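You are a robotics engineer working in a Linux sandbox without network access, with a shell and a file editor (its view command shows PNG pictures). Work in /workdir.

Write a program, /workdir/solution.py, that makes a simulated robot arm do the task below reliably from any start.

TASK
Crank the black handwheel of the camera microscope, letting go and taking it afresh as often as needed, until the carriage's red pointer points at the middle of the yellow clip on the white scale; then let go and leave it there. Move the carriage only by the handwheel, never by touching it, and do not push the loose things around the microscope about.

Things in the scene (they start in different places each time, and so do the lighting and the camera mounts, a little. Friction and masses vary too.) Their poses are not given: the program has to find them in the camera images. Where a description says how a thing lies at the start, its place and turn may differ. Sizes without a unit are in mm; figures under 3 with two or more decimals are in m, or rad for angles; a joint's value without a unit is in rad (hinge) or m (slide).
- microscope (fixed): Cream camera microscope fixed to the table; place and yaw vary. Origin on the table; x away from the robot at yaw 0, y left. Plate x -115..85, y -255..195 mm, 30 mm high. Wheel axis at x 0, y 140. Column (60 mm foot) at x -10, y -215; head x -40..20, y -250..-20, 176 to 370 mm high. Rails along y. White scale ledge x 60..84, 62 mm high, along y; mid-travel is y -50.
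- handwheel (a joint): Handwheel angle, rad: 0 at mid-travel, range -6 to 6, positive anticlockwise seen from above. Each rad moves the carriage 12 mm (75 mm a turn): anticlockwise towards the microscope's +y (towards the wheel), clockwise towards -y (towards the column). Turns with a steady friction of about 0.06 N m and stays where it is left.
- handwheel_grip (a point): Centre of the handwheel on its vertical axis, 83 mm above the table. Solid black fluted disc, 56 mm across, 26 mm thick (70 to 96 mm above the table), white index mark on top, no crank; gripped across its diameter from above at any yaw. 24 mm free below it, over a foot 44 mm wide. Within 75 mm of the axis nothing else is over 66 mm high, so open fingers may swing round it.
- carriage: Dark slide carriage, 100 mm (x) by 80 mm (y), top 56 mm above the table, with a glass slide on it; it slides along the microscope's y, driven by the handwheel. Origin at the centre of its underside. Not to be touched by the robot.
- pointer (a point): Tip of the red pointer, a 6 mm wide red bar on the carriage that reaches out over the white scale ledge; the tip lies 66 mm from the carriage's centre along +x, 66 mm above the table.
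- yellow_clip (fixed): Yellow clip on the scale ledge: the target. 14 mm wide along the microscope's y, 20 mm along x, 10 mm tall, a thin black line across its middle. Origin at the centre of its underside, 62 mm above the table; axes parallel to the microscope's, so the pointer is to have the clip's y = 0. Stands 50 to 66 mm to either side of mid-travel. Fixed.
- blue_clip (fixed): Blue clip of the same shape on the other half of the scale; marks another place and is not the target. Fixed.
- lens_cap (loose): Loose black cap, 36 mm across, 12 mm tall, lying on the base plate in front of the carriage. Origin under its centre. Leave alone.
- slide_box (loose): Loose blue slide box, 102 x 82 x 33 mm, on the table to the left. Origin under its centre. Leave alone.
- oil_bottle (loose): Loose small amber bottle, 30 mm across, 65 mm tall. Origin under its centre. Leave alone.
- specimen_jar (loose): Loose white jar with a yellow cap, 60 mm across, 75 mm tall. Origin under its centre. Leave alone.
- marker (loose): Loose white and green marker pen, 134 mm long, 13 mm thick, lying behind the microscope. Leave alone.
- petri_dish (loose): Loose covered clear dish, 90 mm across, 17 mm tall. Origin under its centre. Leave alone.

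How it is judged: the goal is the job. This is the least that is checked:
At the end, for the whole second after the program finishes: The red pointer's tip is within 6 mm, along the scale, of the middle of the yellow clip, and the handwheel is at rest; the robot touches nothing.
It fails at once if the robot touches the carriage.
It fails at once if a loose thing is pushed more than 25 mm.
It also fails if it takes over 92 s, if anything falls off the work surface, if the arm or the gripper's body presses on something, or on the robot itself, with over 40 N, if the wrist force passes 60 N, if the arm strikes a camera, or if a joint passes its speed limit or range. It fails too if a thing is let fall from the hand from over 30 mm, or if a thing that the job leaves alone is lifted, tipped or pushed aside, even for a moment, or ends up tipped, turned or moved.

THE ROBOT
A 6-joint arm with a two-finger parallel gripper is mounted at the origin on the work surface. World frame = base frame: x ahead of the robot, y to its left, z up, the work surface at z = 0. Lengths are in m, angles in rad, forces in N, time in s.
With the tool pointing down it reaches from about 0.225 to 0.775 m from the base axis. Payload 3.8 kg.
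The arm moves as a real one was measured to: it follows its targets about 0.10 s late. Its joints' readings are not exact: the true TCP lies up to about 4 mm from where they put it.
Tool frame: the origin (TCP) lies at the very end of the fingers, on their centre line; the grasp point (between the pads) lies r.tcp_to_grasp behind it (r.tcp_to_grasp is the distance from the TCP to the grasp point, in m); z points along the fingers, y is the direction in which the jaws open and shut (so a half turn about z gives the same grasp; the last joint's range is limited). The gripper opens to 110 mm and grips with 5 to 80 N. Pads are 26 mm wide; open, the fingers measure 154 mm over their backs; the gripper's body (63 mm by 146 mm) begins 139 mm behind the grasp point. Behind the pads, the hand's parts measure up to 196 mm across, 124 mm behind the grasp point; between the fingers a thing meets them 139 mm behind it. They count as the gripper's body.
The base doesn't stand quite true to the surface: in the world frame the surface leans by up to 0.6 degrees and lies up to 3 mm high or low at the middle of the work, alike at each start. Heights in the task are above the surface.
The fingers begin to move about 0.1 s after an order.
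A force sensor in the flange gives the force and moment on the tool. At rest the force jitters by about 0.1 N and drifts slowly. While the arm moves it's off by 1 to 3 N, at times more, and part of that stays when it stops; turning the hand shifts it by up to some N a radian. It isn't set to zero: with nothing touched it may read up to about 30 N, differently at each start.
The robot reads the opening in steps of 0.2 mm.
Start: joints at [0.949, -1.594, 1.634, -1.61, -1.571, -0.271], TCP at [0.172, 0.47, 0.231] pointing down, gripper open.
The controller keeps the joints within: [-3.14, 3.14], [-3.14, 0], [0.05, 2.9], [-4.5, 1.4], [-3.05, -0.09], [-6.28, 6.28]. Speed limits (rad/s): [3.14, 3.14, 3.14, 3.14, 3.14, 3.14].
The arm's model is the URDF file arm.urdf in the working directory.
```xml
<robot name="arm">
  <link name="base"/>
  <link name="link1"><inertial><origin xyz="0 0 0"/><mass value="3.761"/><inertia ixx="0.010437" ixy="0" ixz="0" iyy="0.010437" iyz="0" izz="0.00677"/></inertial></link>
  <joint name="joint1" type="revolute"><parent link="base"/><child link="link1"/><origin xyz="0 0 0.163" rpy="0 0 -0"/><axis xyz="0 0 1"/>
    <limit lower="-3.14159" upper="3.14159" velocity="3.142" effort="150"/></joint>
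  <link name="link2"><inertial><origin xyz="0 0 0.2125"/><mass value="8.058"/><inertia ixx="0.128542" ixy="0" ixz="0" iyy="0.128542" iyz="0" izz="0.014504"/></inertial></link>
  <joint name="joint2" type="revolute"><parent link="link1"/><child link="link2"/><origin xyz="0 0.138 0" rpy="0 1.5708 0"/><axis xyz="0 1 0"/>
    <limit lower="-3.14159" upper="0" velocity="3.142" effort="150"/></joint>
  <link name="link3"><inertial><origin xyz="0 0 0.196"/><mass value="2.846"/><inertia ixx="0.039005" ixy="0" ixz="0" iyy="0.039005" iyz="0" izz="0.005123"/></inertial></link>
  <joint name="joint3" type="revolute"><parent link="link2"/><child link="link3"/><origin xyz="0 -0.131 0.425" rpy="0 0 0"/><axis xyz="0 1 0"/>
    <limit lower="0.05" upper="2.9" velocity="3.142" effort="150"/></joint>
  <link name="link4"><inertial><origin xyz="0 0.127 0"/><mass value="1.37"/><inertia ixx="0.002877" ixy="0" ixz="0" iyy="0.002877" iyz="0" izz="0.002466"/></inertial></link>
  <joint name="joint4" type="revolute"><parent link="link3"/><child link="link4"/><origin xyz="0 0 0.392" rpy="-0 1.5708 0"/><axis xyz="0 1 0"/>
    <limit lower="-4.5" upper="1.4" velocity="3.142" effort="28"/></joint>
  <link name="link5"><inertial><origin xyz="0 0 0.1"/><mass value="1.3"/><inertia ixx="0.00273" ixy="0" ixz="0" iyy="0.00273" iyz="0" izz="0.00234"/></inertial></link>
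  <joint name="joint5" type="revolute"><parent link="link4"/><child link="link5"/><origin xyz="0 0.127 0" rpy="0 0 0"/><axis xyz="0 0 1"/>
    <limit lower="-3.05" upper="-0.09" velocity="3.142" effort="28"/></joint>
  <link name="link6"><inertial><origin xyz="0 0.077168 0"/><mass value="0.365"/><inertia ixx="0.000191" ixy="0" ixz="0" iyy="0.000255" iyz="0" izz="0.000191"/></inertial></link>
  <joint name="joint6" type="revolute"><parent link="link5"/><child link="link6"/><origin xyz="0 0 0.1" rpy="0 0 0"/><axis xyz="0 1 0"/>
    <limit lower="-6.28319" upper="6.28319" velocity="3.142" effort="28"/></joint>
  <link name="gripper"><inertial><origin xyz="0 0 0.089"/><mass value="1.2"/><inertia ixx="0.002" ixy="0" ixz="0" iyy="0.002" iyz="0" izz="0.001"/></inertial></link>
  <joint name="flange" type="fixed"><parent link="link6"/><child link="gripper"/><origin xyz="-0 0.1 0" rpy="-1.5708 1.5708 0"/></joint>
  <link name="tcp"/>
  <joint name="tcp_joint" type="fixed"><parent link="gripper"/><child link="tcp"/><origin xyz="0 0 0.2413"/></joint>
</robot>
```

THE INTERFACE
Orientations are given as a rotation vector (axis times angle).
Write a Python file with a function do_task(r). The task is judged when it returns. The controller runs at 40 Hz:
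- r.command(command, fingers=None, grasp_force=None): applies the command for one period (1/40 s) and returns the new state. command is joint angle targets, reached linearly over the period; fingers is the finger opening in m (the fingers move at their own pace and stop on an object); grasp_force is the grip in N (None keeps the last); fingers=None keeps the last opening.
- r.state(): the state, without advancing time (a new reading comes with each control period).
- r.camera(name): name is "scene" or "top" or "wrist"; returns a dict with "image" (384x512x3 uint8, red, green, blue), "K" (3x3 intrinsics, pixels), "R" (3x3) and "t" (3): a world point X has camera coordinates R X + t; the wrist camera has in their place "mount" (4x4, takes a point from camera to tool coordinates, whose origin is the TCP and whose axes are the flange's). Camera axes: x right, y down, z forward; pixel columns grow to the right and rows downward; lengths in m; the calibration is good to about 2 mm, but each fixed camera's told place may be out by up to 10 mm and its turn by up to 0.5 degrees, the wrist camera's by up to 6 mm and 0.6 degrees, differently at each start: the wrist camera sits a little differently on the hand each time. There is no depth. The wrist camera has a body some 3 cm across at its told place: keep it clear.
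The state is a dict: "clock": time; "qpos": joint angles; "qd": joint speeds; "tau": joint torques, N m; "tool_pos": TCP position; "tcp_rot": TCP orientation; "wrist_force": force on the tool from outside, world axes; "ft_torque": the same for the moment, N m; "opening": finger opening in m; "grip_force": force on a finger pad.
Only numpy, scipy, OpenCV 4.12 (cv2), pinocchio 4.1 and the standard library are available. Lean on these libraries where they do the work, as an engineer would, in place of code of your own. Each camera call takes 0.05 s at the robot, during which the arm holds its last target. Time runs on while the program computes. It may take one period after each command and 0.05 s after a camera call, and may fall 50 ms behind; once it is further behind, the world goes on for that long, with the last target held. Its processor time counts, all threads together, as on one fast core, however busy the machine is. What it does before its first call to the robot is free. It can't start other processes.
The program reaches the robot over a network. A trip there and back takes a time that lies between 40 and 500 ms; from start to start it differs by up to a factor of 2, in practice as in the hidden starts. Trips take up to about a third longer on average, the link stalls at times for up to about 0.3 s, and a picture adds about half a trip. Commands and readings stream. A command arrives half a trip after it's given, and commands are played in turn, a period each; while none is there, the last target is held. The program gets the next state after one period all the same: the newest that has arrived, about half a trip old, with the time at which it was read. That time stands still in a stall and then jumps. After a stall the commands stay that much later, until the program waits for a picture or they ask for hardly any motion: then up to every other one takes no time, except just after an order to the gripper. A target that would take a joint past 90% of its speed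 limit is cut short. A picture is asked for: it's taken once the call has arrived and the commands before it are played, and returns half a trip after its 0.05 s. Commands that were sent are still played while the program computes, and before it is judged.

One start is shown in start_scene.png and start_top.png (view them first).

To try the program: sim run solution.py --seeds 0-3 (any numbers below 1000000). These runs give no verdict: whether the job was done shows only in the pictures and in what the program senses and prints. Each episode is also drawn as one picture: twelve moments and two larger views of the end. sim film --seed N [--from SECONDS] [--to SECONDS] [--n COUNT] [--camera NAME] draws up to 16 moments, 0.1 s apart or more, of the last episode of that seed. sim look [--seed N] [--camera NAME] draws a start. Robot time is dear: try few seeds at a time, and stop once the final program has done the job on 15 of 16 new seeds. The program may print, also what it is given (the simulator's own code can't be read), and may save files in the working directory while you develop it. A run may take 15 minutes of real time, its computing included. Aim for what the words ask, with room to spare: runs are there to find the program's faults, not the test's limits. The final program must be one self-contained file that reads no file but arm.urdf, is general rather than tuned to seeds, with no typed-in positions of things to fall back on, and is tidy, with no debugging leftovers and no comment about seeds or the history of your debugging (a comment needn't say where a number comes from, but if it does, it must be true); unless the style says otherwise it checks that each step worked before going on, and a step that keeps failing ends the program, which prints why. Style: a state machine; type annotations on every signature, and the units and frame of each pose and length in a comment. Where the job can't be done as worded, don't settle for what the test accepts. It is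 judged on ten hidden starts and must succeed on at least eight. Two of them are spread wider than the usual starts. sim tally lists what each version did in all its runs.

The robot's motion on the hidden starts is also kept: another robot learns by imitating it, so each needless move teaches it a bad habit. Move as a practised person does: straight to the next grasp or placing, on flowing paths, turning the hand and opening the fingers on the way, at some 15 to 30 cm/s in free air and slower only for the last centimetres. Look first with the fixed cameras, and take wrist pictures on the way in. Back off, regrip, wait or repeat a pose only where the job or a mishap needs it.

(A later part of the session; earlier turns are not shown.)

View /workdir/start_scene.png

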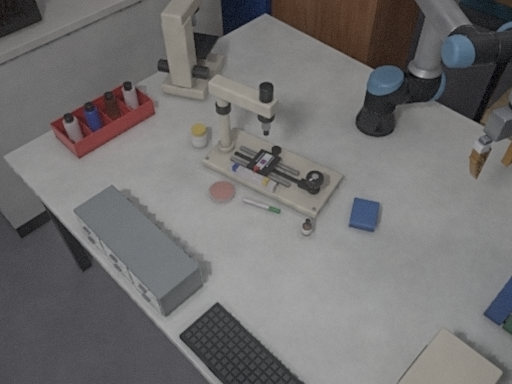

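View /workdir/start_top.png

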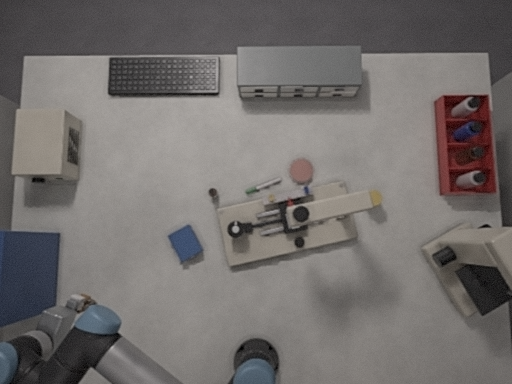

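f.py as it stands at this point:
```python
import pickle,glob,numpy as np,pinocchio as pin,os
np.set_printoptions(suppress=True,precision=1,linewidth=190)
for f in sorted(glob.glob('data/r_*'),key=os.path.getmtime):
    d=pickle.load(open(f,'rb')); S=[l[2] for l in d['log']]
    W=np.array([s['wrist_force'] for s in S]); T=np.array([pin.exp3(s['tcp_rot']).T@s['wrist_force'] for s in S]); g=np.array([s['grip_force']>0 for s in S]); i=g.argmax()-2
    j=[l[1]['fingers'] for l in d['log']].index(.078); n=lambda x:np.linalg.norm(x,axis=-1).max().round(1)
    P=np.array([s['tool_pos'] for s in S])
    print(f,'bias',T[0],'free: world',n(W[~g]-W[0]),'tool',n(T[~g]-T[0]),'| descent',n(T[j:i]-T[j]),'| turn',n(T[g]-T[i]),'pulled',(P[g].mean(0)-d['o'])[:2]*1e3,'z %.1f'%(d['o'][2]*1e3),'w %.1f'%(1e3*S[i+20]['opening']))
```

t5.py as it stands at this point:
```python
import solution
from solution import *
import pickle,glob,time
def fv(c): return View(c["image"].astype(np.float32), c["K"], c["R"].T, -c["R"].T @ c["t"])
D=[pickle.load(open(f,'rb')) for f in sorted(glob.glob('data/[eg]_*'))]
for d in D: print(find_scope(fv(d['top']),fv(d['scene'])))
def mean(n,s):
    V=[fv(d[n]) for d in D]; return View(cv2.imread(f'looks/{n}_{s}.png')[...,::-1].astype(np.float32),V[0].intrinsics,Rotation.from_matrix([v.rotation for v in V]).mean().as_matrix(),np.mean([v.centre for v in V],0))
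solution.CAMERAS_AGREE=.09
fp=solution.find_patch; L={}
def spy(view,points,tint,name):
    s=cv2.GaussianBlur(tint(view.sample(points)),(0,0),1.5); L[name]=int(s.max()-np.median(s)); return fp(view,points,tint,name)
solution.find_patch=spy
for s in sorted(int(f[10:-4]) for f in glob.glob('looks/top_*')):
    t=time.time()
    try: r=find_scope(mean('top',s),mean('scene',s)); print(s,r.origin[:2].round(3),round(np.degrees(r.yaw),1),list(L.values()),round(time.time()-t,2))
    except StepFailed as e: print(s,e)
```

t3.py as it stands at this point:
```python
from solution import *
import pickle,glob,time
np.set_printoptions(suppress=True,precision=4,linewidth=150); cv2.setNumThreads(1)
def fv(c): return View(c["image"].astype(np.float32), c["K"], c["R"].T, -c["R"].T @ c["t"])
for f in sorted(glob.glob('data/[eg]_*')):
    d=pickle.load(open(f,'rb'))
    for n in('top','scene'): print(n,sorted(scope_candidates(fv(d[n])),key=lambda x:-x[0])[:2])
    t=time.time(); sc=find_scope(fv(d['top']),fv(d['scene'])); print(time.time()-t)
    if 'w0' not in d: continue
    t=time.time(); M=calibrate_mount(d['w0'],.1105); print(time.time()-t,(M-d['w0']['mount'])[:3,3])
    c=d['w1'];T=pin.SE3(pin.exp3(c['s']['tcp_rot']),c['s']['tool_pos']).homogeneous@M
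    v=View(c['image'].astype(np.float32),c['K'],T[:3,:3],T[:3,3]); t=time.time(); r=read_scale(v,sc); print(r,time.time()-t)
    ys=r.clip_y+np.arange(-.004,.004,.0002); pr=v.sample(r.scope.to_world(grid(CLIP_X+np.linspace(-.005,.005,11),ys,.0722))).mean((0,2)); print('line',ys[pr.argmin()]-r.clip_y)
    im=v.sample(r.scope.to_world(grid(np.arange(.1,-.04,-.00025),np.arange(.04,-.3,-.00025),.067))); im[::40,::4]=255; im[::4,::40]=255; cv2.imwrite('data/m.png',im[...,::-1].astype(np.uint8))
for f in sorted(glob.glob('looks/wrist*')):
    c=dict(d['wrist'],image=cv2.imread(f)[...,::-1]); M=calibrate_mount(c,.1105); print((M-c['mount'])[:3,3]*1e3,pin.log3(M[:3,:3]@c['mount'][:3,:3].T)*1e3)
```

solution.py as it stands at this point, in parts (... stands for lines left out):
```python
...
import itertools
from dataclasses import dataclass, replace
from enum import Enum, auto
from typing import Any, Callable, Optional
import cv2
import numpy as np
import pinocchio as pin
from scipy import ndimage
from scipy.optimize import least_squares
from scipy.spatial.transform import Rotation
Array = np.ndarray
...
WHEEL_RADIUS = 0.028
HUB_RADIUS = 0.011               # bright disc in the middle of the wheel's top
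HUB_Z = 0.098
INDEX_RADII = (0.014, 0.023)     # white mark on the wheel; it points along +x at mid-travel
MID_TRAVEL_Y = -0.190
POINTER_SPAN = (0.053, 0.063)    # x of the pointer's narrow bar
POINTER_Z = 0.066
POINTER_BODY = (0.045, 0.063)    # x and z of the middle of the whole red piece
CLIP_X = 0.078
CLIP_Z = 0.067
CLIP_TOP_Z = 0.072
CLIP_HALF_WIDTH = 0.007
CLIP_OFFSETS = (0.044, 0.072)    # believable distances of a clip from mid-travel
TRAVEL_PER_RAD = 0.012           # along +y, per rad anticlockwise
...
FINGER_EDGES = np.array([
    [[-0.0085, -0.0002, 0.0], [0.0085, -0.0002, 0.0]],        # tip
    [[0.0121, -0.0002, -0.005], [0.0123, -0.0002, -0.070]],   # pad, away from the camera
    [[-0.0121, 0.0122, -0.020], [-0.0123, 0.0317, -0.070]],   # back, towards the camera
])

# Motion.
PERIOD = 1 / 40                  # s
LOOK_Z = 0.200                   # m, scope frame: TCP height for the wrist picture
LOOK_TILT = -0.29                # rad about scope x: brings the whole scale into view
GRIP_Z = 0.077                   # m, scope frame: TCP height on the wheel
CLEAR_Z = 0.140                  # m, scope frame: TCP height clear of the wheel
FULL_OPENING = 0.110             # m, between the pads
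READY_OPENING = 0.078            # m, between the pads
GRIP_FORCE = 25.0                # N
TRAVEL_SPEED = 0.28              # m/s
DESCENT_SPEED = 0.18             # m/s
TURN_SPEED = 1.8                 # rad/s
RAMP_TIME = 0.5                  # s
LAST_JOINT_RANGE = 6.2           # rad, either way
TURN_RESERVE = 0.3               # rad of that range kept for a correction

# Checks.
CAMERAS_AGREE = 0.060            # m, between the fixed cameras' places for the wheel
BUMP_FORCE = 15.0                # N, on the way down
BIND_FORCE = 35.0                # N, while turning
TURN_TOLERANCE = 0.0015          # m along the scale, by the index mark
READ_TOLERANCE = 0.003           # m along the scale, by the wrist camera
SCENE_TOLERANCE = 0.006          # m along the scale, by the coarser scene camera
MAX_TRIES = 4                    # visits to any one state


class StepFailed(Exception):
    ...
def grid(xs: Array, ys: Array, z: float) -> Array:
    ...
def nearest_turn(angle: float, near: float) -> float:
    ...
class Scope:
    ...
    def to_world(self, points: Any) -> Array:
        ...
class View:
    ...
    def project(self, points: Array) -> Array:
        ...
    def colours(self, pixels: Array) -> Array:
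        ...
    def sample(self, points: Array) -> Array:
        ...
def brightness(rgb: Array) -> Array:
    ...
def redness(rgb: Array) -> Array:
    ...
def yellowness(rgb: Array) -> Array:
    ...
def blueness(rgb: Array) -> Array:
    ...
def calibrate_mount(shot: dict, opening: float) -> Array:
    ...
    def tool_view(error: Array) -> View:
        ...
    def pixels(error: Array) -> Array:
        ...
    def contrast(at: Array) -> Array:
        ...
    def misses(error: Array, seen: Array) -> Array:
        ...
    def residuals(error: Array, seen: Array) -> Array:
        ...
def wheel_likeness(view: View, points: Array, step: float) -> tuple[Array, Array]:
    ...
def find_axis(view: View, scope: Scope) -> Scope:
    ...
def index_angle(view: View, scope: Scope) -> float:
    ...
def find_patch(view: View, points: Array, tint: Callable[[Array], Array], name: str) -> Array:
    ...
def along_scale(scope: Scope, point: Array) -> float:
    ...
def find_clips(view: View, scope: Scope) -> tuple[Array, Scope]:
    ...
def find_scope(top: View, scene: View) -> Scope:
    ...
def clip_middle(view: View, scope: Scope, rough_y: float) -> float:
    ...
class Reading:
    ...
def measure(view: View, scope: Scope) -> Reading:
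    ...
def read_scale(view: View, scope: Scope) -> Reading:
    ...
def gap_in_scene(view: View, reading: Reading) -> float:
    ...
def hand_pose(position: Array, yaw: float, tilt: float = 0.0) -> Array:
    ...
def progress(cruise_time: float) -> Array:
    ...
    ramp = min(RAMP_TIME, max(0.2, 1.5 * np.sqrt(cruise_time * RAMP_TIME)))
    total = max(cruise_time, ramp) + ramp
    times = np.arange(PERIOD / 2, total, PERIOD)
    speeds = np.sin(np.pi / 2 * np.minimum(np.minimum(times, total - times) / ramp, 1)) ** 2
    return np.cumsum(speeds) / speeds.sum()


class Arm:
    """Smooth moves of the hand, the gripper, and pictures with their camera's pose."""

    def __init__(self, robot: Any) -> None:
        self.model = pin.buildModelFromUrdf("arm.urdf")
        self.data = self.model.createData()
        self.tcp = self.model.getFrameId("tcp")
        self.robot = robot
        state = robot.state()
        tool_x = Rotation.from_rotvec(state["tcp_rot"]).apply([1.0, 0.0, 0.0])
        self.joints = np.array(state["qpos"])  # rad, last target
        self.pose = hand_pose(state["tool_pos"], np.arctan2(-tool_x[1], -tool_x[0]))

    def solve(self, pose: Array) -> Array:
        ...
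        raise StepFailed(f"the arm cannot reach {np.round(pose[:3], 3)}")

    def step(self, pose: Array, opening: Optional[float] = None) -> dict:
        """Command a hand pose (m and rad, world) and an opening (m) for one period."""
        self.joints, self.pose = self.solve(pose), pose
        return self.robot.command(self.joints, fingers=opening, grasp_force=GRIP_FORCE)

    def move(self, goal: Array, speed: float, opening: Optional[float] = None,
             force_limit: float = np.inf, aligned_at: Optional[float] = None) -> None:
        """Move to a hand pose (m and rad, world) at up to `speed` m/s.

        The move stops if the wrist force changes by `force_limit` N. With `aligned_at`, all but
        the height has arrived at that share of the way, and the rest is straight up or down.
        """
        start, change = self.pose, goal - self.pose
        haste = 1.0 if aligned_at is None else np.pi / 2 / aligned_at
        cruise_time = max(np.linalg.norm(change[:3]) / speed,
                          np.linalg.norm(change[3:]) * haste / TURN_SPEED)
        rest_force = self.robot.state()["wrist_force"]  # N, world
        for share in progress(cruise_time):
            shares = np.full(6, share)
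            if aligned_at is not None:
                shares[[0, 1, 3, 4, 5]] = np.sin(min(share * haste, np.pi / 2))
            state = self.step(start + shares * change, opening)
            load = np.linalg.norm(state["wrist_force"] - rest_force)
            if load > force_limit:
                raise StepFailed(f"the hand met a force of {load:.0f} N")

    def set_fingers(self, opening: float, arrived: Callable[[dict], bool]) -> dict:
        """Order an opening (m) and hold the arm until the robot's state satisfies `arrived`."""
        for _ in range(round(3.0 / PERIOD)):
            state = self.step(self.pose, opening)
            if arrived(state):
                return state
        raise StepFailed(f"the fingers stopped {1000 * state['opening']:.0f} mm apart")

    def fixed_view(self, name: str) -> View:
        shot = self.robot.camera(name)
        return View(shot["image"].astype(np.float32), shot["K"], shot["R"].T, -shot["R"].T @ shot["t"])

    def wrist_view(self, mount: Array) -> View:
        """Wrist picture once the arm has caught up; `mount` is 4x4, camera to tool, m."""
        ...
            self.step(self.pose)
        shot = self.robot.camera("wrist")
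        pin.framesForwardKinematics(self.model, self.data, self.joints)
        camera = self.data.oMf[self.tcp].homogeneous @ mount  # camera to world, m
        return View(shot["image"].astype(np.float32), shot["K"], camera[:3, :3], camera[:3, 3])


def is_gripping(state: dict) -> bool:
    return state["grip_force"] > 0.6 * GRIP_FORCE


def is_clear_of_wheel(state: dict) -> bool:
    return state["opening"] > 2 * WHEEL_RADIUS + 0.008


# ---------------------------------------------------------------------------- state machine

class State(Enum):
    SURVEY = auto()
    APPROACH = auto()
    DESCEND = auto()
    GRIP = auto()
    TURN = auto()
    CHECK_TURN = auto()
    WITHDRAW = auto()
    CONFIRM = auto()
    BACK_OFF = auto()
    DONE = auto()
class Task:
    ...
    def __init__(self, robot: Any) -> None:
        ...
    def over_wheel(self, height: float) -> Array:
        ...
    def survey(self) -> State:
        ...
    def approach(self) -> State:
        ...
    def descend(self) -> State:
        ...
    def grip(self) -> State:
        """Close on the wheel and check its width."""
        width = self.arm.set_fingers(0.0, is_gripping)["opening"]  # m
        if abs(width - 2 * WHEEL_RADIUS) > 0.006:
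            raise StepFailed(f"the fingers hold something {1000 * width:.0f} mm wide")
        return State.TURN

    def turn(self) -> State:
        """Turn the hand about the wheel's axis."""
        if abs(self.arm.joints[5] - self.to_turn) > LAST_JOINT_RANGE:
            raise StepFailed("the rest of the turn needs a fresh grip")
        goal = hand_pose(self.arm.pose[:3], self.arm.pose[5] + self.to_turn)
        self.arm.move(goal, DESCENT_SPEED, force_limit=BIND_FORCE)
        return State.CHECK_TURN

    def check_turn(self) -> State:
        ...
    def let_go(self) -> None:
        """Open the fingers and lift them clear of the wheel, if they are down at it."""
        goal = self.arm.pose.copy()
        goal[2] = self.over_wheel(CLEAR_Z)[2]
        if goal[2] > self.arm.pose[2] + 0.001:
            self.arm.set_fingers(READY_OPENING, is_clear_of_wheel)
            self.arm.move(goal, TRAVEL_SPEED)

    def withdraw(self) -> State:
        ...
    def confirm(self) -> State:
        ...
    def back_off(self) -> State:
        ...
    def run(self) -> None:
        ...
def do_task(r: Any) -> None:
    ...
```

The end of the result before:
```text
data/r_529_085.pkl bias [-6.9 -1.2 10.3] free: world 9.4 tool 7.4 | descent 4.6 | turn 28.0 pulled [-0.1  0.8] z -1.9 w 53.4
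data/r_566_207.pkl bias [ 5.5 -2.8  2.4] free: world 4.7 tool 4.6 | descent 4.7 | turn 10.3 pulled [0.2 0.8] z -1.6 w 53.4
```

```bash
cd /workdir; python3 - <<'E'
import pickle,glob,numpy as np,pinocchio as pin
np.set_printoptions(suppress=True,precision=0,linewidth=190)
for f in sorted(glob.glob('data/r_*')):
    d=pickle.load(open(f,'rb')); S=[l[2] for l in d['log']]
    T=np.array([pin.exp3(s['tcp_rot']).T@s['wrist_force'] for s in S]); g=np.array([s['grip_force']>0 for s in S]); i=g.argmax()-6
    print(np.linalg.norm(T-T[i],axis=1)[i:]); print([(round(s['opening']*1e3,1),round(s['grip_force'],1)) for s in S[i:i+14]])
E
```

```text
[ 0.  1.  0.  1.  1.  1. 27.  6.  7.  7.  7.  7.  7.  7.  7.  7.  7.  7.  7.  7.  7.  7.  6.  6.  6.  6.  7.  6.  7.  6.  5.  7.  7.  7.  8.  7.  6.  7.  7.  6.  7.  6.  5.  5.  6.  5.  5.
  6.  6.  6.  6.  6.  7.  7.  6.  5.  6.  6.  5.  6.  6.  6.  7.  6.  6.  5.  6.  6.  6.  7.  7.  7.  6.  7.  7.  6.  7.  7.  7.  7.  8.  8.  7.  7.  6.  8.  6.  7.  7.  7.  7.  7.  7.  7.
  8.  7.  7.  7.  7.  7.  6.  7.  7.  7.  7.  7.  7.  7.  7.  7.  7.  7.  7.  7.  6.  6.  7.  8.  7.  7.  6.  7.  7.  7.  6.  7.  7.  7.  6.  6.  7.  6.  7.  7.  7.  7.  7.  7.  7.  7.  7.
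  7.  7.  7.  7.  7.  2.  3.  3.  3.  3.  3.  3.  3.  3.  3.  3.  3.  3.  3.  3.  3.  3.  4.  3.  3.  3.  4.  3.  4.  3.  3.  3.  2.  3.  4.  3.  3.  2.  3.  3.  2.  3.  3.  3.  3.  3.  4.]
[(78.0, 0.0), (78.0, 0.0), (78.0, 0.0), (76.4, 0.0), (69.0, 0.0), (61.1, 0.0), (53.4, 29.3), (53.4, 25.0), (53.4, 25.0), (53.4, 25.0), (53.4, 25.0), (53.4, 25.0), (53.4, 25.0), (53.4, 25.0)]
[ 0.  1.  1.  1.  1.  1.  6.  5.  5.  5.  5.  5.  5.  5.  5.  5.  5.  5.  4.  5.  5.  4.  5.  5.  5.  5.  4.  5.  4.  4.  4.  5.  5.  4.  6.  6.  6.  5.  5.  6.  5.  5.  6.  6.  6.  6.  6.
  6.  7.  7.  6.  7.  7.  6.  6.  6.  7.  8.  9.  8.  9.  9.  8.  8.  8.  8.  8.  8. 10.  8.  9.  8. 10.  9.  9.  8.  9.  9.  9.  8.  8.  8.  8.  9.  9.  9.  9.  9.  9.  9. 10. 10.  9.  9.
  9.  9.  8.  8.  8.  7.  9.  9.  8.  8.  9.  9.  8.  8.  8.  8.  7.  9.  8.  8.  8.  8.  6.  6.  5.  6.  6.  5.  6.  5.  6.  6.  5.  5.  5.  5.  5.  5.  4.  4.  4.  4.  3.  3.  3.  2.  2.
  2.  3.  4.  3.  3.  2.  2.  3.  3.  3.  3.  3.  3.  3.  3.  3.  3.  3.  3.  3.  3.  3.  3.  3.  3.  3.  3.  2.  2.  2.  2.  2.  2.  2.  2.  2.  2.  2.  2.  2.  2.  1.  2.  2.  2.  2.  2.
  1.  1.  1.  2.  3.  2.  2.  2.  2.  3.  2.  2.  2.  3.  2.  3.  2.  2.  2.  2.  2.  2.  2.]
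[(78.0, 0.0), (78.0, 0.0), (78.0, 0.0), (73.3, 0.0), (66.4, 0.0), (58.1, 0.0), (53.4, 25.1), (53.4, 25.0), (53.4, 25.0), (53.4, 25.0), (53.4, 25.0), (53.4, 25.0), (53.4, 25.0), (53.4, 25.0)]
```

```bash
cd /workdir; python3 - <<'E'
s=open('solution.py').read()
def rep(a,b):
    global s
    assert s.count(a)==1,a
    s=s.replace(a,b)
def between(a,b,new):
    global s
    i=s.index(a); j=s.index(b,i); s=s[:i]+new+s[j:]
between("    def move(self","    def fixed_view",'''    def guard(self, state: dict, limit: float) -> None:
        """Stop if the wrist force differs by over `limit` N from that of the free hand."""
        load = np.linalg.norm(tool_force(state) - self.free_force)
        if load > limit:
            raise StepFailed(f"the hand met a force of {load:.0f} N")

    def move(self, goal: Array, speed: float, opening: Optional[float] = None,
             force_limit: float = np.inf, aligned_at: Optional[float] = None) -> None:
        """Move the free hand to a pose (m and rad, world) at up to `speed` m/s.

        The move stops at a force of `force_limit` N. With `aligned_at`, all but the height has
        arrived at that share of the way, and the rest is straight up or down.
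        """
        start, change = self.pose, goal - self.pose
        haste = 1.0 if aligned_at is None else np.pi / 2 / aligned_at
        cruise_time = max(np.linalg.norm(change[:3]) / speed,
                          np.linalg.norm(change[3:]) * haste / TURN_SPEED)
        self.free_force = tool_force(self.robot.state())
        for share in progress(cruise_time):
            shares = np.full(6, share)
            if aligned_at is not None:
                shares[[0, 1, 3, 4, 5]] = np.sin(min(share * haste, np.pi / 2))
            self.guard(self.step(start + shares * change, opening), force_limit)

    def spin(self, angle: float) -> None:
        """Turn the gripping hand (rad about world z), yielding to the pull of the wheel's axis."""
        start = self.pose
        for share in progress(abs(angle) / TURN_SPEED):
            pull = np.clip(self.robot.state()["tool_pos"][:2] - start[:2], -MAX_YIELD, MAX_YIELD)
            pose = self.pose.copy()
            pose[:2] += (start[:2] + pull - pose[:2]) * PERIOD / YIELD_TIME
            pose[5] = start[5] + share * angle
            self.guard(self.step(pose, opening=0.0), BIND_FORCE)

    def close_fingers(self) -> float:
        """Close gently until the pads press; the opening (m) at which they stop."""
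        self.free_force = tool_force(self.robot.state())
        for elapsed in np.arange(PERIOD, FINGER_TIMEOUT, PERIOD):
            state = self.step(self.pose, max(READY_OPENING - CLOSING_SPEED * elapsed, 0.0))
            if state["grip_force"] > 0.8 * GRIP_FORCE and state["opening"] < WHEEL_WIDTHS[1]:
                return state["opening"]
        raise StepFailed(f"no grip, with the fingers {1000 * state['opening']:.0f} mm apart")

    def open_fingers(self) -> None:
        """Open until the pads are off the wheel."""
        for _ in range(round(FINGER_TIMEOUT / PERIOD)):
            if self.step(self.pose, READY_OPENING)["opening"] > WHEEL_WIDTHS[1]:
                return
        raise StepFailed("the fingers do not open")

''')
between("def is_gripping","# ---------------------------------------------------------------------------- state","")
rep("class Arm:",'''def tool_force(state: dict) -> Array:
    """Wrist force in N along the tool's axes, in which the sensor's offset is nearly steady."""
    return pin.exp3(np.asarray(state["tcp_rot"])).T @ state["wrist_force"]


class Arm:''')
rep("-tool_x[0]))\n","-tool_x[0]))\n        self.free_force = tool_force(state)    # N, tool frame, with nothing touched\n")
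rep('''self.arm.set_fingers(0.0, is_gripping)["opening"]  # m
        if abs(width - 2 * WHEEL_RADIUS) > 0.006:''','''self.arm.close_fingers()  # m
        if width < WHEEL_WIDTHS[0]:''')
rep('''        goal = hand_pose(self.arm.pose[:3], self.arm.pose[5] + self.to_turn)
        self.arm.move(goal, DESCENT_SPEED, force_limit=BIND_FORCE)
''','''        self.arm.spin(self.to_turn)
''')
rep("self.arm.set_fingers(READY_OPENING, is_clear_of_wheel)","self.arm.open_fingers()")
rep("READY_OPENING = 0.078            # m, between the pads\n","READY_OPENING = 0.074            # m, between the pads\nCLOSING_SPEED = 0.07             # m/s of opening\n")
rep("RAMP_TIME = 0.5                  # s\n","RAMP_TIME = 0.4                  # s\nYIELD_TIME = 0.3                 # s, for the turning hand to centre on the wheel's axis\nMAX_YIELD = 0.005                # m, along world x and y\n")
rep("BUMP_FORCE = 15.0                # N, on the way down\n","WHEEL_WIDTHS = (0.048, 0.060)    # m, openings that mean the wheel is held\nFINGER_TIMEOUT = 3.0             # s\nBUMP_FORCE = 20.0                # N, on the way down\n")
open('solution.py','w').write(s)
E
sed -i 's/index(.078)/index(.074)/' f.py; rm data/r_*; cat solution.py devtail.py > dev.py; sim run dev.py --seeds 111-112;  sim run dev.py --seeds 118; sim run dev.py --seeds 128; python3 f.py
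```

```text
seed 111: ran (16.6 s, 0.11 s of it while the program computed)
  peaks (forces smoothed over 0.04 s; joint_speed as a share of its limit): {'wrist_N': 6.58, 'joint_speed': 0.57}
  printed:
    The yellow clip is +53.1 mm from the pointer.
    By the index mark +0.3 mm remain.
    By the scene camera +0.8 mm remain.
    Done: the pointer stands at the yellow clip.
    end 11.05 Scope(origin=array([ 0.54046096,  0.01864032, -0.00366818]), yaw=0.08474541899270442) q6 -4.717700431126362
    CLOSE-UP line - pointer: -0.5 mm
seed 112: ran (15.5 s, 0.13 s of it while the program computed)
  peaks (forces smoothed over 0.04 s; joint_speed as a share of its limit): {'wrist_N': 4.55, 'joint_speed': 0.57}
  printed:
    The yellow clip is +55.3 mm from the pointer.
    By the index mark +0.0 mm remain.
    By the scene camera +0.0 mm remain.
    Done: the pointer stands at the yellow clip.
    end 11.35 Scope(origin=array([ 0.62463392,  0.28303287, -0.00168212]), yaw=-0.28306398184978737) q6 -4.092486279347749
    CLOSE-UP line - pointer: -0.4 mm
seed 111 drawn, picture: /workdir/pics/film_9_111.png
seed 112 drawn, picture: /workdir/pics/film_9_112.png
2 run
seed 118: ran (16.52 s, 0.05 s of it while the program computed)
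  peaks (forces smoothed over 0.04 s; joint_speed as a share of its limit): {'wrist_N': 6.04, 'joint_speed': 0.57}
  printed:
    The yellow clip is -50.4 mm from the pointer.
    By the index mark +0.0 mm remain.
    By the scene camera +1.5 mm remain.
    Done: the pointer stands at the yellow clip.
    end 10.925 Scope(origin=array([ 0.48225495,  0.28040487, -0.00082789]), yaw=-0.1701756591919919) q6 4.65702398218526
    CLOSE-UP line - pointer: -0.3 mm
seed 118 drawn, picture: /workdir/pics/film_10_118.png
1 run
seed 128: ran (13.59 s)
  peaks (forces smoothed over 0.04 s; joint_speed as a share of its limit): {'wrist_N': 8.35, 'joint_speed': 0.57}
  printed:
    The yellow clip is +58.7 mm from the pointer.
    By the index mark +0.2 mm remain.
    By the scene camera +1.1 mm remain.
    Done: the pointer stands at the yellow clip.
    end 9.7667 Scope(origin=array([ 4.52514838e-01,  2.13680500e-01, -2.69247509e-04]), yaw=-0.03997417423727251) q6 -4.6401808320374895
    CLOSE-UP line - pointer: -0.3 mm
seed 128 drawn, picture: /workdir/pics/film_11_128.png
1 run
data/r_540_018.pkl bias [ 2.2 -4.7 -0.2] free: world 4.5 tool 9.5 | descent 2.9 | turn 12.9 pulled [0.2 1.1] z -3.7 w 53.4
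data/r_624_283.pkl bias [-1.5 -7.6  5.6] free: world 4.8 tool 14.9 | descent 2.9 | turn 18.0 pulled [0.4 0.6] z -1.7 w 53.4
data/r_482_280.pkl bias [-2.2 -0.8 -5.6] free: world 2.8 tool 3.3 | descent 2.2 | turn 7.8 pulled [-0.1  0.8] z -0.8 w 53.4
data/r_452_213.pkl bias [-4.8 -0.5 -0.3] free: world 4.5 tool 7.0 | descent 2.4 | turn 10.1 pulled [-0.3  1.3] z -0.3 w 53.4
```

```bash
cd /workdir; python3 - <<'E'
s=open('solution.py').read()
def rep(a,b):
    global s
    assert s.count(a)==1,a
    s=s.replace(a,b)
rep("BIND_FORCE = 35.0                # N, while turning","BIND_FORCE = 40.0                # N, while turning, which also shifts the sensor's offset")
rep("GRIP_Z = 0.077","GRIP_Z = 0.080")
rep("Wrist force in N along the tool's axes, in which the sensor's offset is nearly steady.","Wrist force in N along the tool's axes, since the sensor's offset turns with the tool.")
open('solution.py','w').write(s)
E
cat solution.py devtail.py > fault.py; cat >> fault.py <<'E'

TURN_RESERVE=2.4
def once(cls,name,f):
    o=getattr(cls,name); n=[0]
    def g(s,*a):
        n[0]+=1
        return f(o,s,*a) if n[0]==1 else o(s,*a)
    setattr(cls,name,g)
def bad(o,s): o(s); raise StepFailed('injected')
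once(Task,'grip',bad); once(Task,'confirm',bad); once(Arm,'spin',lambda o,s,a:o(s,.88*a))
_d=Task.descend
def off(s): s.scope=Scope(s.scope.origin+[.0025,-.0015,0],s.scope.yaw); return _d(s)
Task.descend=off
E
sim run fault.py --seeds 2; python3 f.py | tail -1
for s in $(seq 140 219); do for c in top scene wrist; do p=$(sim look --seed $s --camera $c | awk '{print $2}'); cp $p looks/${c}_$s.png; done; done; python3 t5.py | tail -80 | column -c 200
python3 - <<'E'
from solution import *
import pickle,glob
d=pickle.load(open(glob.glob('data/g_*')[0],'rb')); E=[]
for f in sorted(glob.glob('looks/wrist*')):
    c=dict(d['wrist'],image=cv2.imread(f)[...,::-1])
    try: M=calibrate_mount(c,.1105); E.append(np.r_[(M-c['mount'])[:3,3],pin.log3(M[:3,:3]@c['mount'][:3,:3].T)]*1e3)
    except StepFailed as e: print(f,e)
E=np.array(E); print(len(E),E.mean(0).round(1),E.std(0).round(1),abs(E).max(0).round(1))
E
```

```text
seed 2: ran (24.88 s, 0.05 s of it while the program computed)
  peaks (forces smoothed over 0.04 s; joint_speed as a share of its limit): {'wrist_N': 18.64, 'joint_speed': 0.63}
  printed:
    The yellow clip is -56.8 mm from the pointer.
    GRIP failed: injected.
    The yellow clip is -56.6 mm from the pointer.
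    By the index mark -6.9 mm remain.
    By the index mark -0.0 mm remain.
    By the scene camera +0.2 mm remain.
    CONFIRM failed: injected.
    The yellow clip is -0.2 mm from the pointer.
    Done: the pointer stands at the yellow clip.
    end 21.3417 Scope(origin=array([ 0.55408003,  0.14815344, -0.00318772]), yaw=-0.2263744548626729) q6 0.4308741537182606
    CLOSE-UP line - pointer: -0.4 mm
seed 2 drawn, picture: /workdir/pics/film_12_2.png
1 run
data/r_554_148.pkl bias [ 2.2 -0.3  8.9] free: world 4.3 tool 4.9 | descent 2.6 | turn 22.2 pulled [1.4 1. ] z -3.2 w 53.4
100 [ 1.3  0.5 -0.2 -1.6 -2.4  0.5] [2.4 2.4 2.7 5.  3.6 5.1] [ 6.4  6.6  5.7 13.9 12.2 12.3]
bash: column: command not found
```

```bash
cd /workdir; python3 t5.py | tail -80 | paste - - -
```

```text
140 [0.496 0.158] -7.4 [30, 28] 0.05	141 [0.495 0.124] -13.1 [31, 47] 0.06	142 [0.45  0.089] 17.9 [35, 39] 0.06
143 [0.478 0.073] 5.6 [36, 41] 0.04	144 [0.527 0.099] -12.9 [31, 36] 0.04	145 [0.571 0.009] -12.2 [31, 43] 0.04
146 [0.434 0.062] -4.1 [29, 34] 0.03	147 [0.503 0.266] 1.9 [39, 41] 0.03	148 [0.397 0.208] 6.3 [32, 42] 0.03
149 [ 0.531 -0.044] 7.8 [35, 38] 0.03	150 [0.509 0.235] -8.7 [30, 32] 0.03	151 [0.571 0.091] 6.0 [36, 31] 0.03
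152 [0.534 0.027] 2.3 [29, 30] 0.03	153 [0.506 0.103] 11.5 [37, 32] 0.04	154 [0.572 0.221] -9.4 [30, 27] 0.04
155 [0.543 0.061] 6.0 [34, 46] 0.04	156 [ 0.517 -0.065] -17.5 [29, 34] 0.04	157 [0.453 0.262] -11.1 [28, 47] 0.04
158 [0.586 0.079] 2.5 [38, 42] 0.04	159 [0.54  0.208] -6.4 [28, 39] 0.04	160 [0.569 0.029] 5.6 [35, 40] 0.04
161 [0.583 0.181] -9.5 [30, 35] 0.04	162 [ 0.526 -0.011] 10.5 [34, 40] 0.04	163 [ 0.573 -0.013] 10.6 [34, 49] 0.04
164 [0.49  0.053] -9.8 [30, 37] 0.04	165 [0.465 0.08 ] 16.8 [33, 46] 0.04	166 [0.534 0.078] -8.4 [35, 42] 0.04
167 [0.536 0.219] -12.0 [30, 34] 0.04	168 [0.415 0.03 ] 8.1 [40, 43] 0.04	169 [0.489 0.168] 5.9 [26, 23] 0.04
170 [0.472 0.21 ] 15.7 [43, 46] 0.05	171 [0.523 0.187] -6.2 [30, 38] 0.05	172 [0.541 0.105] -7.1 [26, 38] 0.05
173 [0.496 0.063] 0.5 [33, 45] 0.05	174 [0.585 0.088] -0.5 [40, 44] 0.05	175 [0.55 0.  ] -18.9 [35, 41] 0.06
176 [0.477 0.   ] 13.7 [22, 33] 0.05	177 [0.425 0.176] 0.2 [37, 35] 0.05	178 [ 0.466 -0.012] 10.9 [33, 41] 0.05
179 [0.64  0.221] -13.6 [17, 20] 0.04	180 [0.562 0.095] -9.9 [22, 41] 0.04	181 [0.48  0.206] 4.5 [27, 28] 0.05
182 [0.552 0.023] -6.0 [32, 47] 0.05	183 [0.501 0.123] -16.0 [37, 44] 0.05	184 [0.545 0.23 ] 6.5 [44, 45] 0.05
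185 [0.627 0.169] -4.4 [21, 19] 0.05	186 [0.543 0.105] 7.6 [21, 31] 0.05	187 [0.489 0.132] -5.0 [33, 27] 0.05
188 [0.522 0.071] 4.3 [25, 34] 0.05	189 [0.603 0.148] 10.1 [47, 54] 0.05	190 [0.485 0.052] 2.2 [40, 36] 0.05
191 [0.646 0.187] -3.7 [16, 30] 0.05	192 [0.459 0.034] -14.0 [24, 21] 0.05	193 [0.539 0.028] -14.0 [27, 35] 0.05
194 [0.45  0.187] -2.1 [27, 34] 0.05	195 [0.485 0.007] -8.2 [32, 33] 0.05	196 [0.422 0.008] 15.1 [35, 37] 0.06
197 [0.483 0.15 ] 2.2 [41, 44] 0.06	198 [0.484 0.138] 0.9 [40, 35] 0.05	199 [0.642 0.159] -11.4 [38, 51] 0.05
200 [0.504 0.261] -9.5 [30, 30] 0.05	201 [0.511 0.152] 5.4 [22, 24] 0.05	202 [0.487 0.137] 6.1 [39, 53] 0.05
203 [0.46  0.142] -10.9 [34, 39] 0.05	204 [0.554 0.24 ] -8.3 [36, 50] 0.05	205 [ 0.485 -0.049] -11.0 [28, 34] 0.05
206 [0.611 0.097] -7.9 [28, 47] 0.05	207 [0.453 0.052] 4.9 [29, 35] 0.05	208 [0.6   0.075] 3.2 [26, 27] 0.05
209 [0.534 0.222] -17.8 [36, 54] 0.05	210 [0.428 0.191] 8.2 [36, 44] 0.05	211 [0.536 0.067] 3.6 [30, 36] 0.05
212 [0.479 0.117] 12.7 [33, 39] 0.05	213 [0.528 0.229] -2.3 [37, 42] 0.05	214 [0.426 0.055] 14.3 [35, 42] 0.05
215 [0.506 0.082] 12.4 [35, 44] 0.06	216 [0.456 0.25 ] 2.5 [29, 37] 0.05	217 [0.551 0.179] 9.3 [21, 28] 0.04
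218 [0.554 0.189] 5.8 [40, 51] 0.05	219 [0.532 0.072] 16.3 [28, 20] 0.05
```

```bash
cd /workdir; awk 'length>104' solution.py; sim run solution.py --seeds 5000-5007 | grep -v drawn
```

```text
seed 5000: ran (12.81 s)
  peaks (forces smoothed over 0.04 s; joint_speed as a share of its limit): {'wrist_N': 4.46, 'joint_speed': 0.57}
  printed:
    The yellow clip is +55.2 mm from the pointer.
    By the index mark +0.2 mm remain.
    By the scene camera +0.7 mm remain.
    Done: the pointer stands at the yellow clip.
seed 5001: ran (11.74 s)
  peaks (forces smoothed over 0.04 s; joint_speed as a share of its limit): {'wrist_N': 11.56, 'joint_speed': 0.57}
  printed:
    The yellow clip is -50.9 mm from the pointer.
    By the index mark -0.0 mm remain.
    By the scene camera +1.4 mm remain.
    Done: the pointer stands at the yellow clip.
seed 5002: ran (12.78 s, 0.05 s of it while the program computed)
  peaks (forces smoothed over 0.04 s; joint_speed as a share of its limit): {'wrist_N': 5.15, 'joint_speed': 0.57}
  printed:
    The yellow clip is +56.8 mm from the pointer.
    By the index mark +0.1 mm remain.
    By the scene camera +0.0 mm remain.
    Done: the pointer stands at the yellow clip.
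seed 5003: ran (12.46 s)
  peaks (forces smoothed over 0.04 s; joint_speed as a share of its limit): {'wrist_N': 7.94, 'joint_speed': 0.57}
  printed:
    The yellow clip is -60.3 mm from the pointer.
    By the index mark +0.5 mm remain.
    By the scene camera +1.7 mm remain.
    Done: the pointer stands at the yellow clip.
seed 5004: ran (12.49 s)
  peaks (forces smoothed over 0.04 s; joint_speed as a share of its limit): {'wrist_N': 8.56, 'joint_speed': 0.57}
  printed:
    The yellow clip is -57.6 mm from the pointer.
    By the index mark -0.0 mm remain.
    By the scene camera -0.2 mm remain.
    Done: the pointer stands at the yellow clip.
seed 5005: ran (11.92 s, 0.06 s of it while the program computed)
  peaks (forces smoothed over 0.04 s; joint_speed as a share of its limit): {'wrist_N': 5.55, 'joint_speed': 0.57}
  printed:
    The yellow clip is -51.4 mm from the pointer.
    By the index mark +0.4 mm remain.
    By the scene camera +1.8 mm remain.
    Done: the pointer stands at the yellow clip.
seed 5006: ran (12.27 s, 0.05 s of it while the program computed)
  peaks (forces smoothed over 0.04 s; joint_speed as a share of its limit): {'wrist_N': 7.17, 'joint_speed': 0.57}
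  printed:
    The yellow clip is -67.2 mm from the pointer.
    By the index mark +0.2 mm remain.
    By the scene camera -0.3 mm remain.
    Done: the pointer stands at the yellow clip.
seed 5007: ran (13.07 s)
  peaks (forces smoothed over 0.04 s; joint_speed as a share of its limit): {'wrist_N': 11.96, 'joint_speed': 0.57}
  printed:
    The yellow clip is +51.8 mm from the pointer.
    By the index mark +0.1 mm remain.
    By the scene camera +0.5 mm remain.
    Done: the pointer stands at the yellow clip.
8 run
```

```bash
cd /workdir; sim run solution.py --seeds 5008-5015 | grep -v drawn; sim tally; for s in $(seq 5000 5015); do sim film --seed $s --from 30 --n 1 --camera scene; done 2>&1 | head -3; ls pics | grep 501
```

```text
seed 5008: ran (11.81 s, 0.05 s of it while the program computed)
  peaks (forces smoothed over 0.04 s; joint_speed as a share of its limit): {'wrist_N': 7.67, 'joint_speed': 0.57}
  printed:
    The yellow clip is +58.8 mm from the pointer.
    By the index mark +0.2 mm remain.
    By the scene camera +0.9 mm remain.
    Done: the pointer stands at the yellow clip.
seed 5009: ran (11.61 s)
  peaks (forces smoothed over 0.04 s; joint_speed as a share of its limit): {'wrist_N': 6.27, 'joint_speed': 0.57}
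  printed:
    The yellow clip is +52.3 mm from the pointer.
    By the index mark +0.2 mm remain.
    By the scene camera -0.2 mm remain.
    Done: the pointer stands at the yellow clip.
seed 5010: ran (12.52 s)
  peaks (forces smoothed over 0.04 s; joint_speed as a share of its limit): {'wrist_N': 6.02, 'joint_speed': 0.57}
  printed:
    The yellow clip is +55.7 mm from the pointer.
    By the index mark +0.2 mm remain.
    By the scene camera +0.9 mm remain.
    Done: the pointer stands at the yellow clip.
seed 5011: ran (12.14 s)
  peaks (forces smoothed over 0.04 s; joint_speed as a share of its limit): {'wrist_N': 4.16, 'joint_speed': 0.57}
  printed:
    The yellow clip is -51.1 mm from the pointer.
    By the index mark +0.0 mm remain.
    By the scene camera +0.6 mm remain.
    Done: the pointer stands at the yellow clip.
seed 5012: ran (11.41 s, 0.05 s of it while the program computed)
  peaks (forces smoothed over 0.04 s; joint_speed as a share of its limit): {'wrist_N': 9.73, 'joint_speed': 0.57}
  printed:
    The yellow clip is +56.3 mm from the pointer.
    By the index mark +0.4 mm remain.
    By the scene camera -0.3 mm remain.
    Done: the pointer stands at the yellow clip.
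seed 5013: ran (11.22 s)
  peaks (forces smoothed over 0.04 s; joint_speed as a share of its limit): {'wrist_N': 9.78, 'joint_speed': 0.57}
  printed:
    The yellow clip is +53.2 mm from the pointer.
    By the index mark +0.0 mm remain.
    By the scene camera -0.1 mm remain.
    Done: the pointer stands at the yellow clip.
seed 5014: ran (13.38 s, 0.05 s of it while the program computed)
  peaks (forces smoothed over 0.04 s; joint_speed as a share of its limit): {'wrist_N': 8.93, 'joint_speed': 0.57}
  printed:
    The yellow clip is +66.9 mm from the pointer.
    By the index mark +0.5 mm remain.
    By the scene camera +1.4 mm remain.
    Done: the pointer stands at the yellow clip.
seed 5015: ran (13.59 s, 0.05 s of it while the program computed)
  peaks (forces smoothed over 0.04 s; joint_speed as a share of its limit): {'wrist_N': 10.46, 'joint_speed': 0.57}
  printed:
    The yellow clip is -58.5 mm from the pointer.
    By the index mark +0.2 mm remain.
    By the scene camera -0.4 mm remain.
    Done: the pointer stands at the yellow clip.
8 run
version 1, grab.py: 3 runs, on seeds 0-2; peak wrist force 0 N, highest fall 0 mm, largest shift of a thing to be left alone 0 mm
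version 2, ex1.py: 2 runs, on seeds 110-111; peak wrist force 1 N, highest fall 0 mm, largest shift of a thing to be left alone 0 mm
version 3, dev.py: 2 runs, on seeds 0-1; peak wrist force 14 N, highest fall 0 mm, largest shift of a thing to be left alone 0 mm
version 4, dev.py: 4 runs, on seeds 111-112,118,128; peak wrist force 8 N, highest fall 0 mm, largest shift of a thing to be left alone 0 mm
version 5, fault.py: 1 runs, on seeds 2; peak wrist force 19 N, highest fall 0 mm, largest shift of a thing to be left alone 0 mm
version 6, solution.py as it stands: 16 runs, on seeds 5000-5015; peak wrist force 12 N, highest fall 0 mm, largest shift of a thing to be left alone 0 mm
picture: /workdir/pics/part_0_5000.png
picture: /workdir/pics/part_1_5001.png
picture: /workdir/pics/part_2_5002.png
film_28_5010.png
film_28_5011.png
film_28_5012.png
film_28_5013.png
film_28_5014.png
film_28_5015.png
part_10_5010.png
part_11_5011.png
part_12_5012.png
part_13_5013.png
part_14_5014.png
part_15_5015.png
```

```bash
cd /workdir; python3 -c "
import cv2,numpy as np
ims=[cv2.imread('pics/part_%d_%d.png'%(i,5000+i)) for i in range(16)]; print(ims[0].shape)
o=[]
for i in ims:
    h=i.shape[0]; i=cv2.resize(i[:,:h*4//3],(1024,768),interpolation=2); o.append(i[190:520,330:780])
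cv2.imwrite('data/m.png',np.vstack([np.hstack(o[i*4:i*4+4]) for i in range(4)]))"
```

View /workdir/data/m.png

View /workdir/pics/film_28_5014.png

```text
(450, 1200, 3)
```

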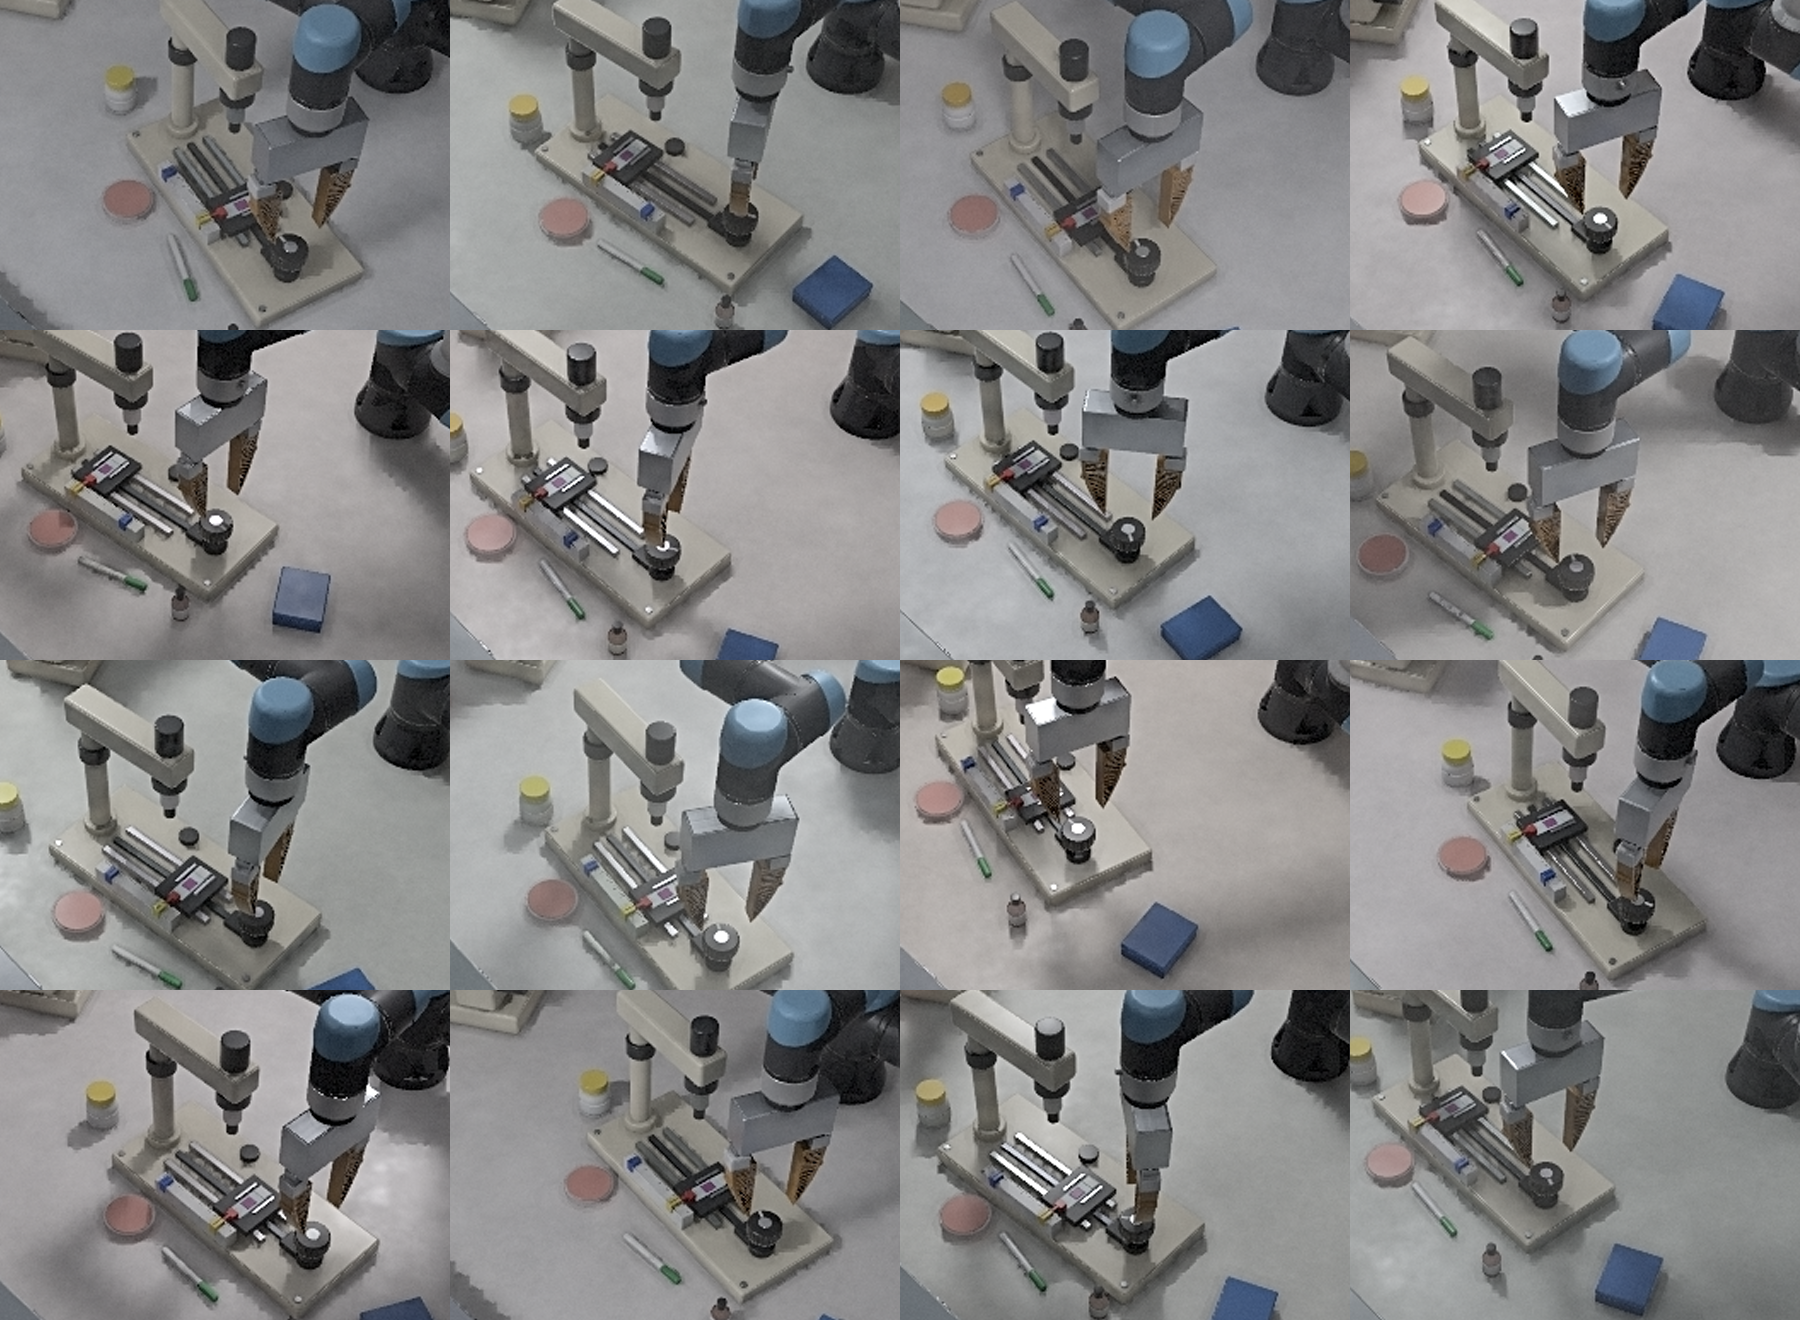

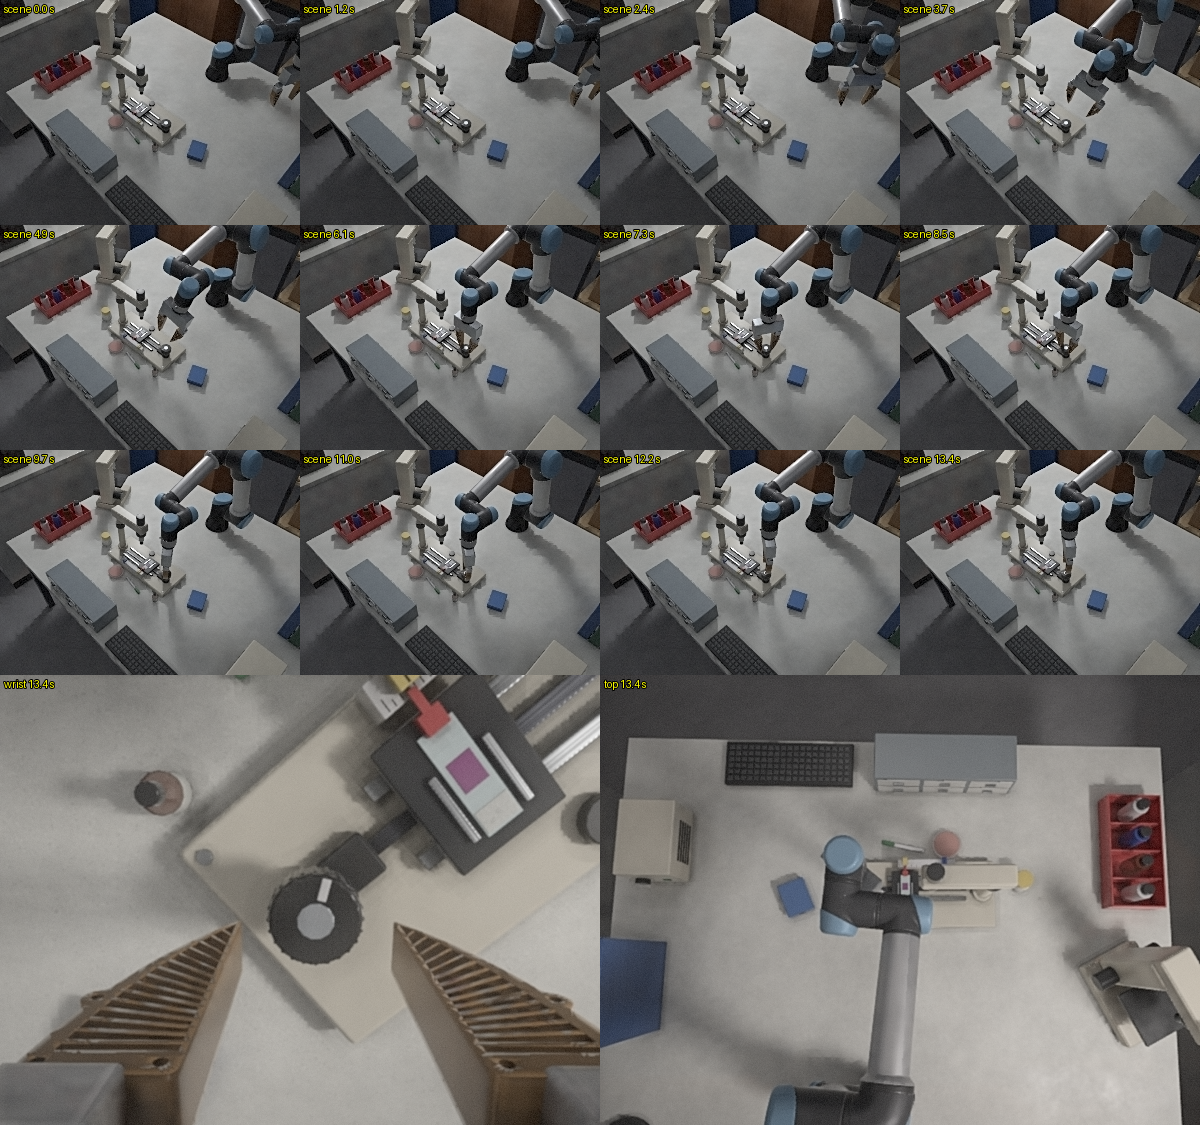

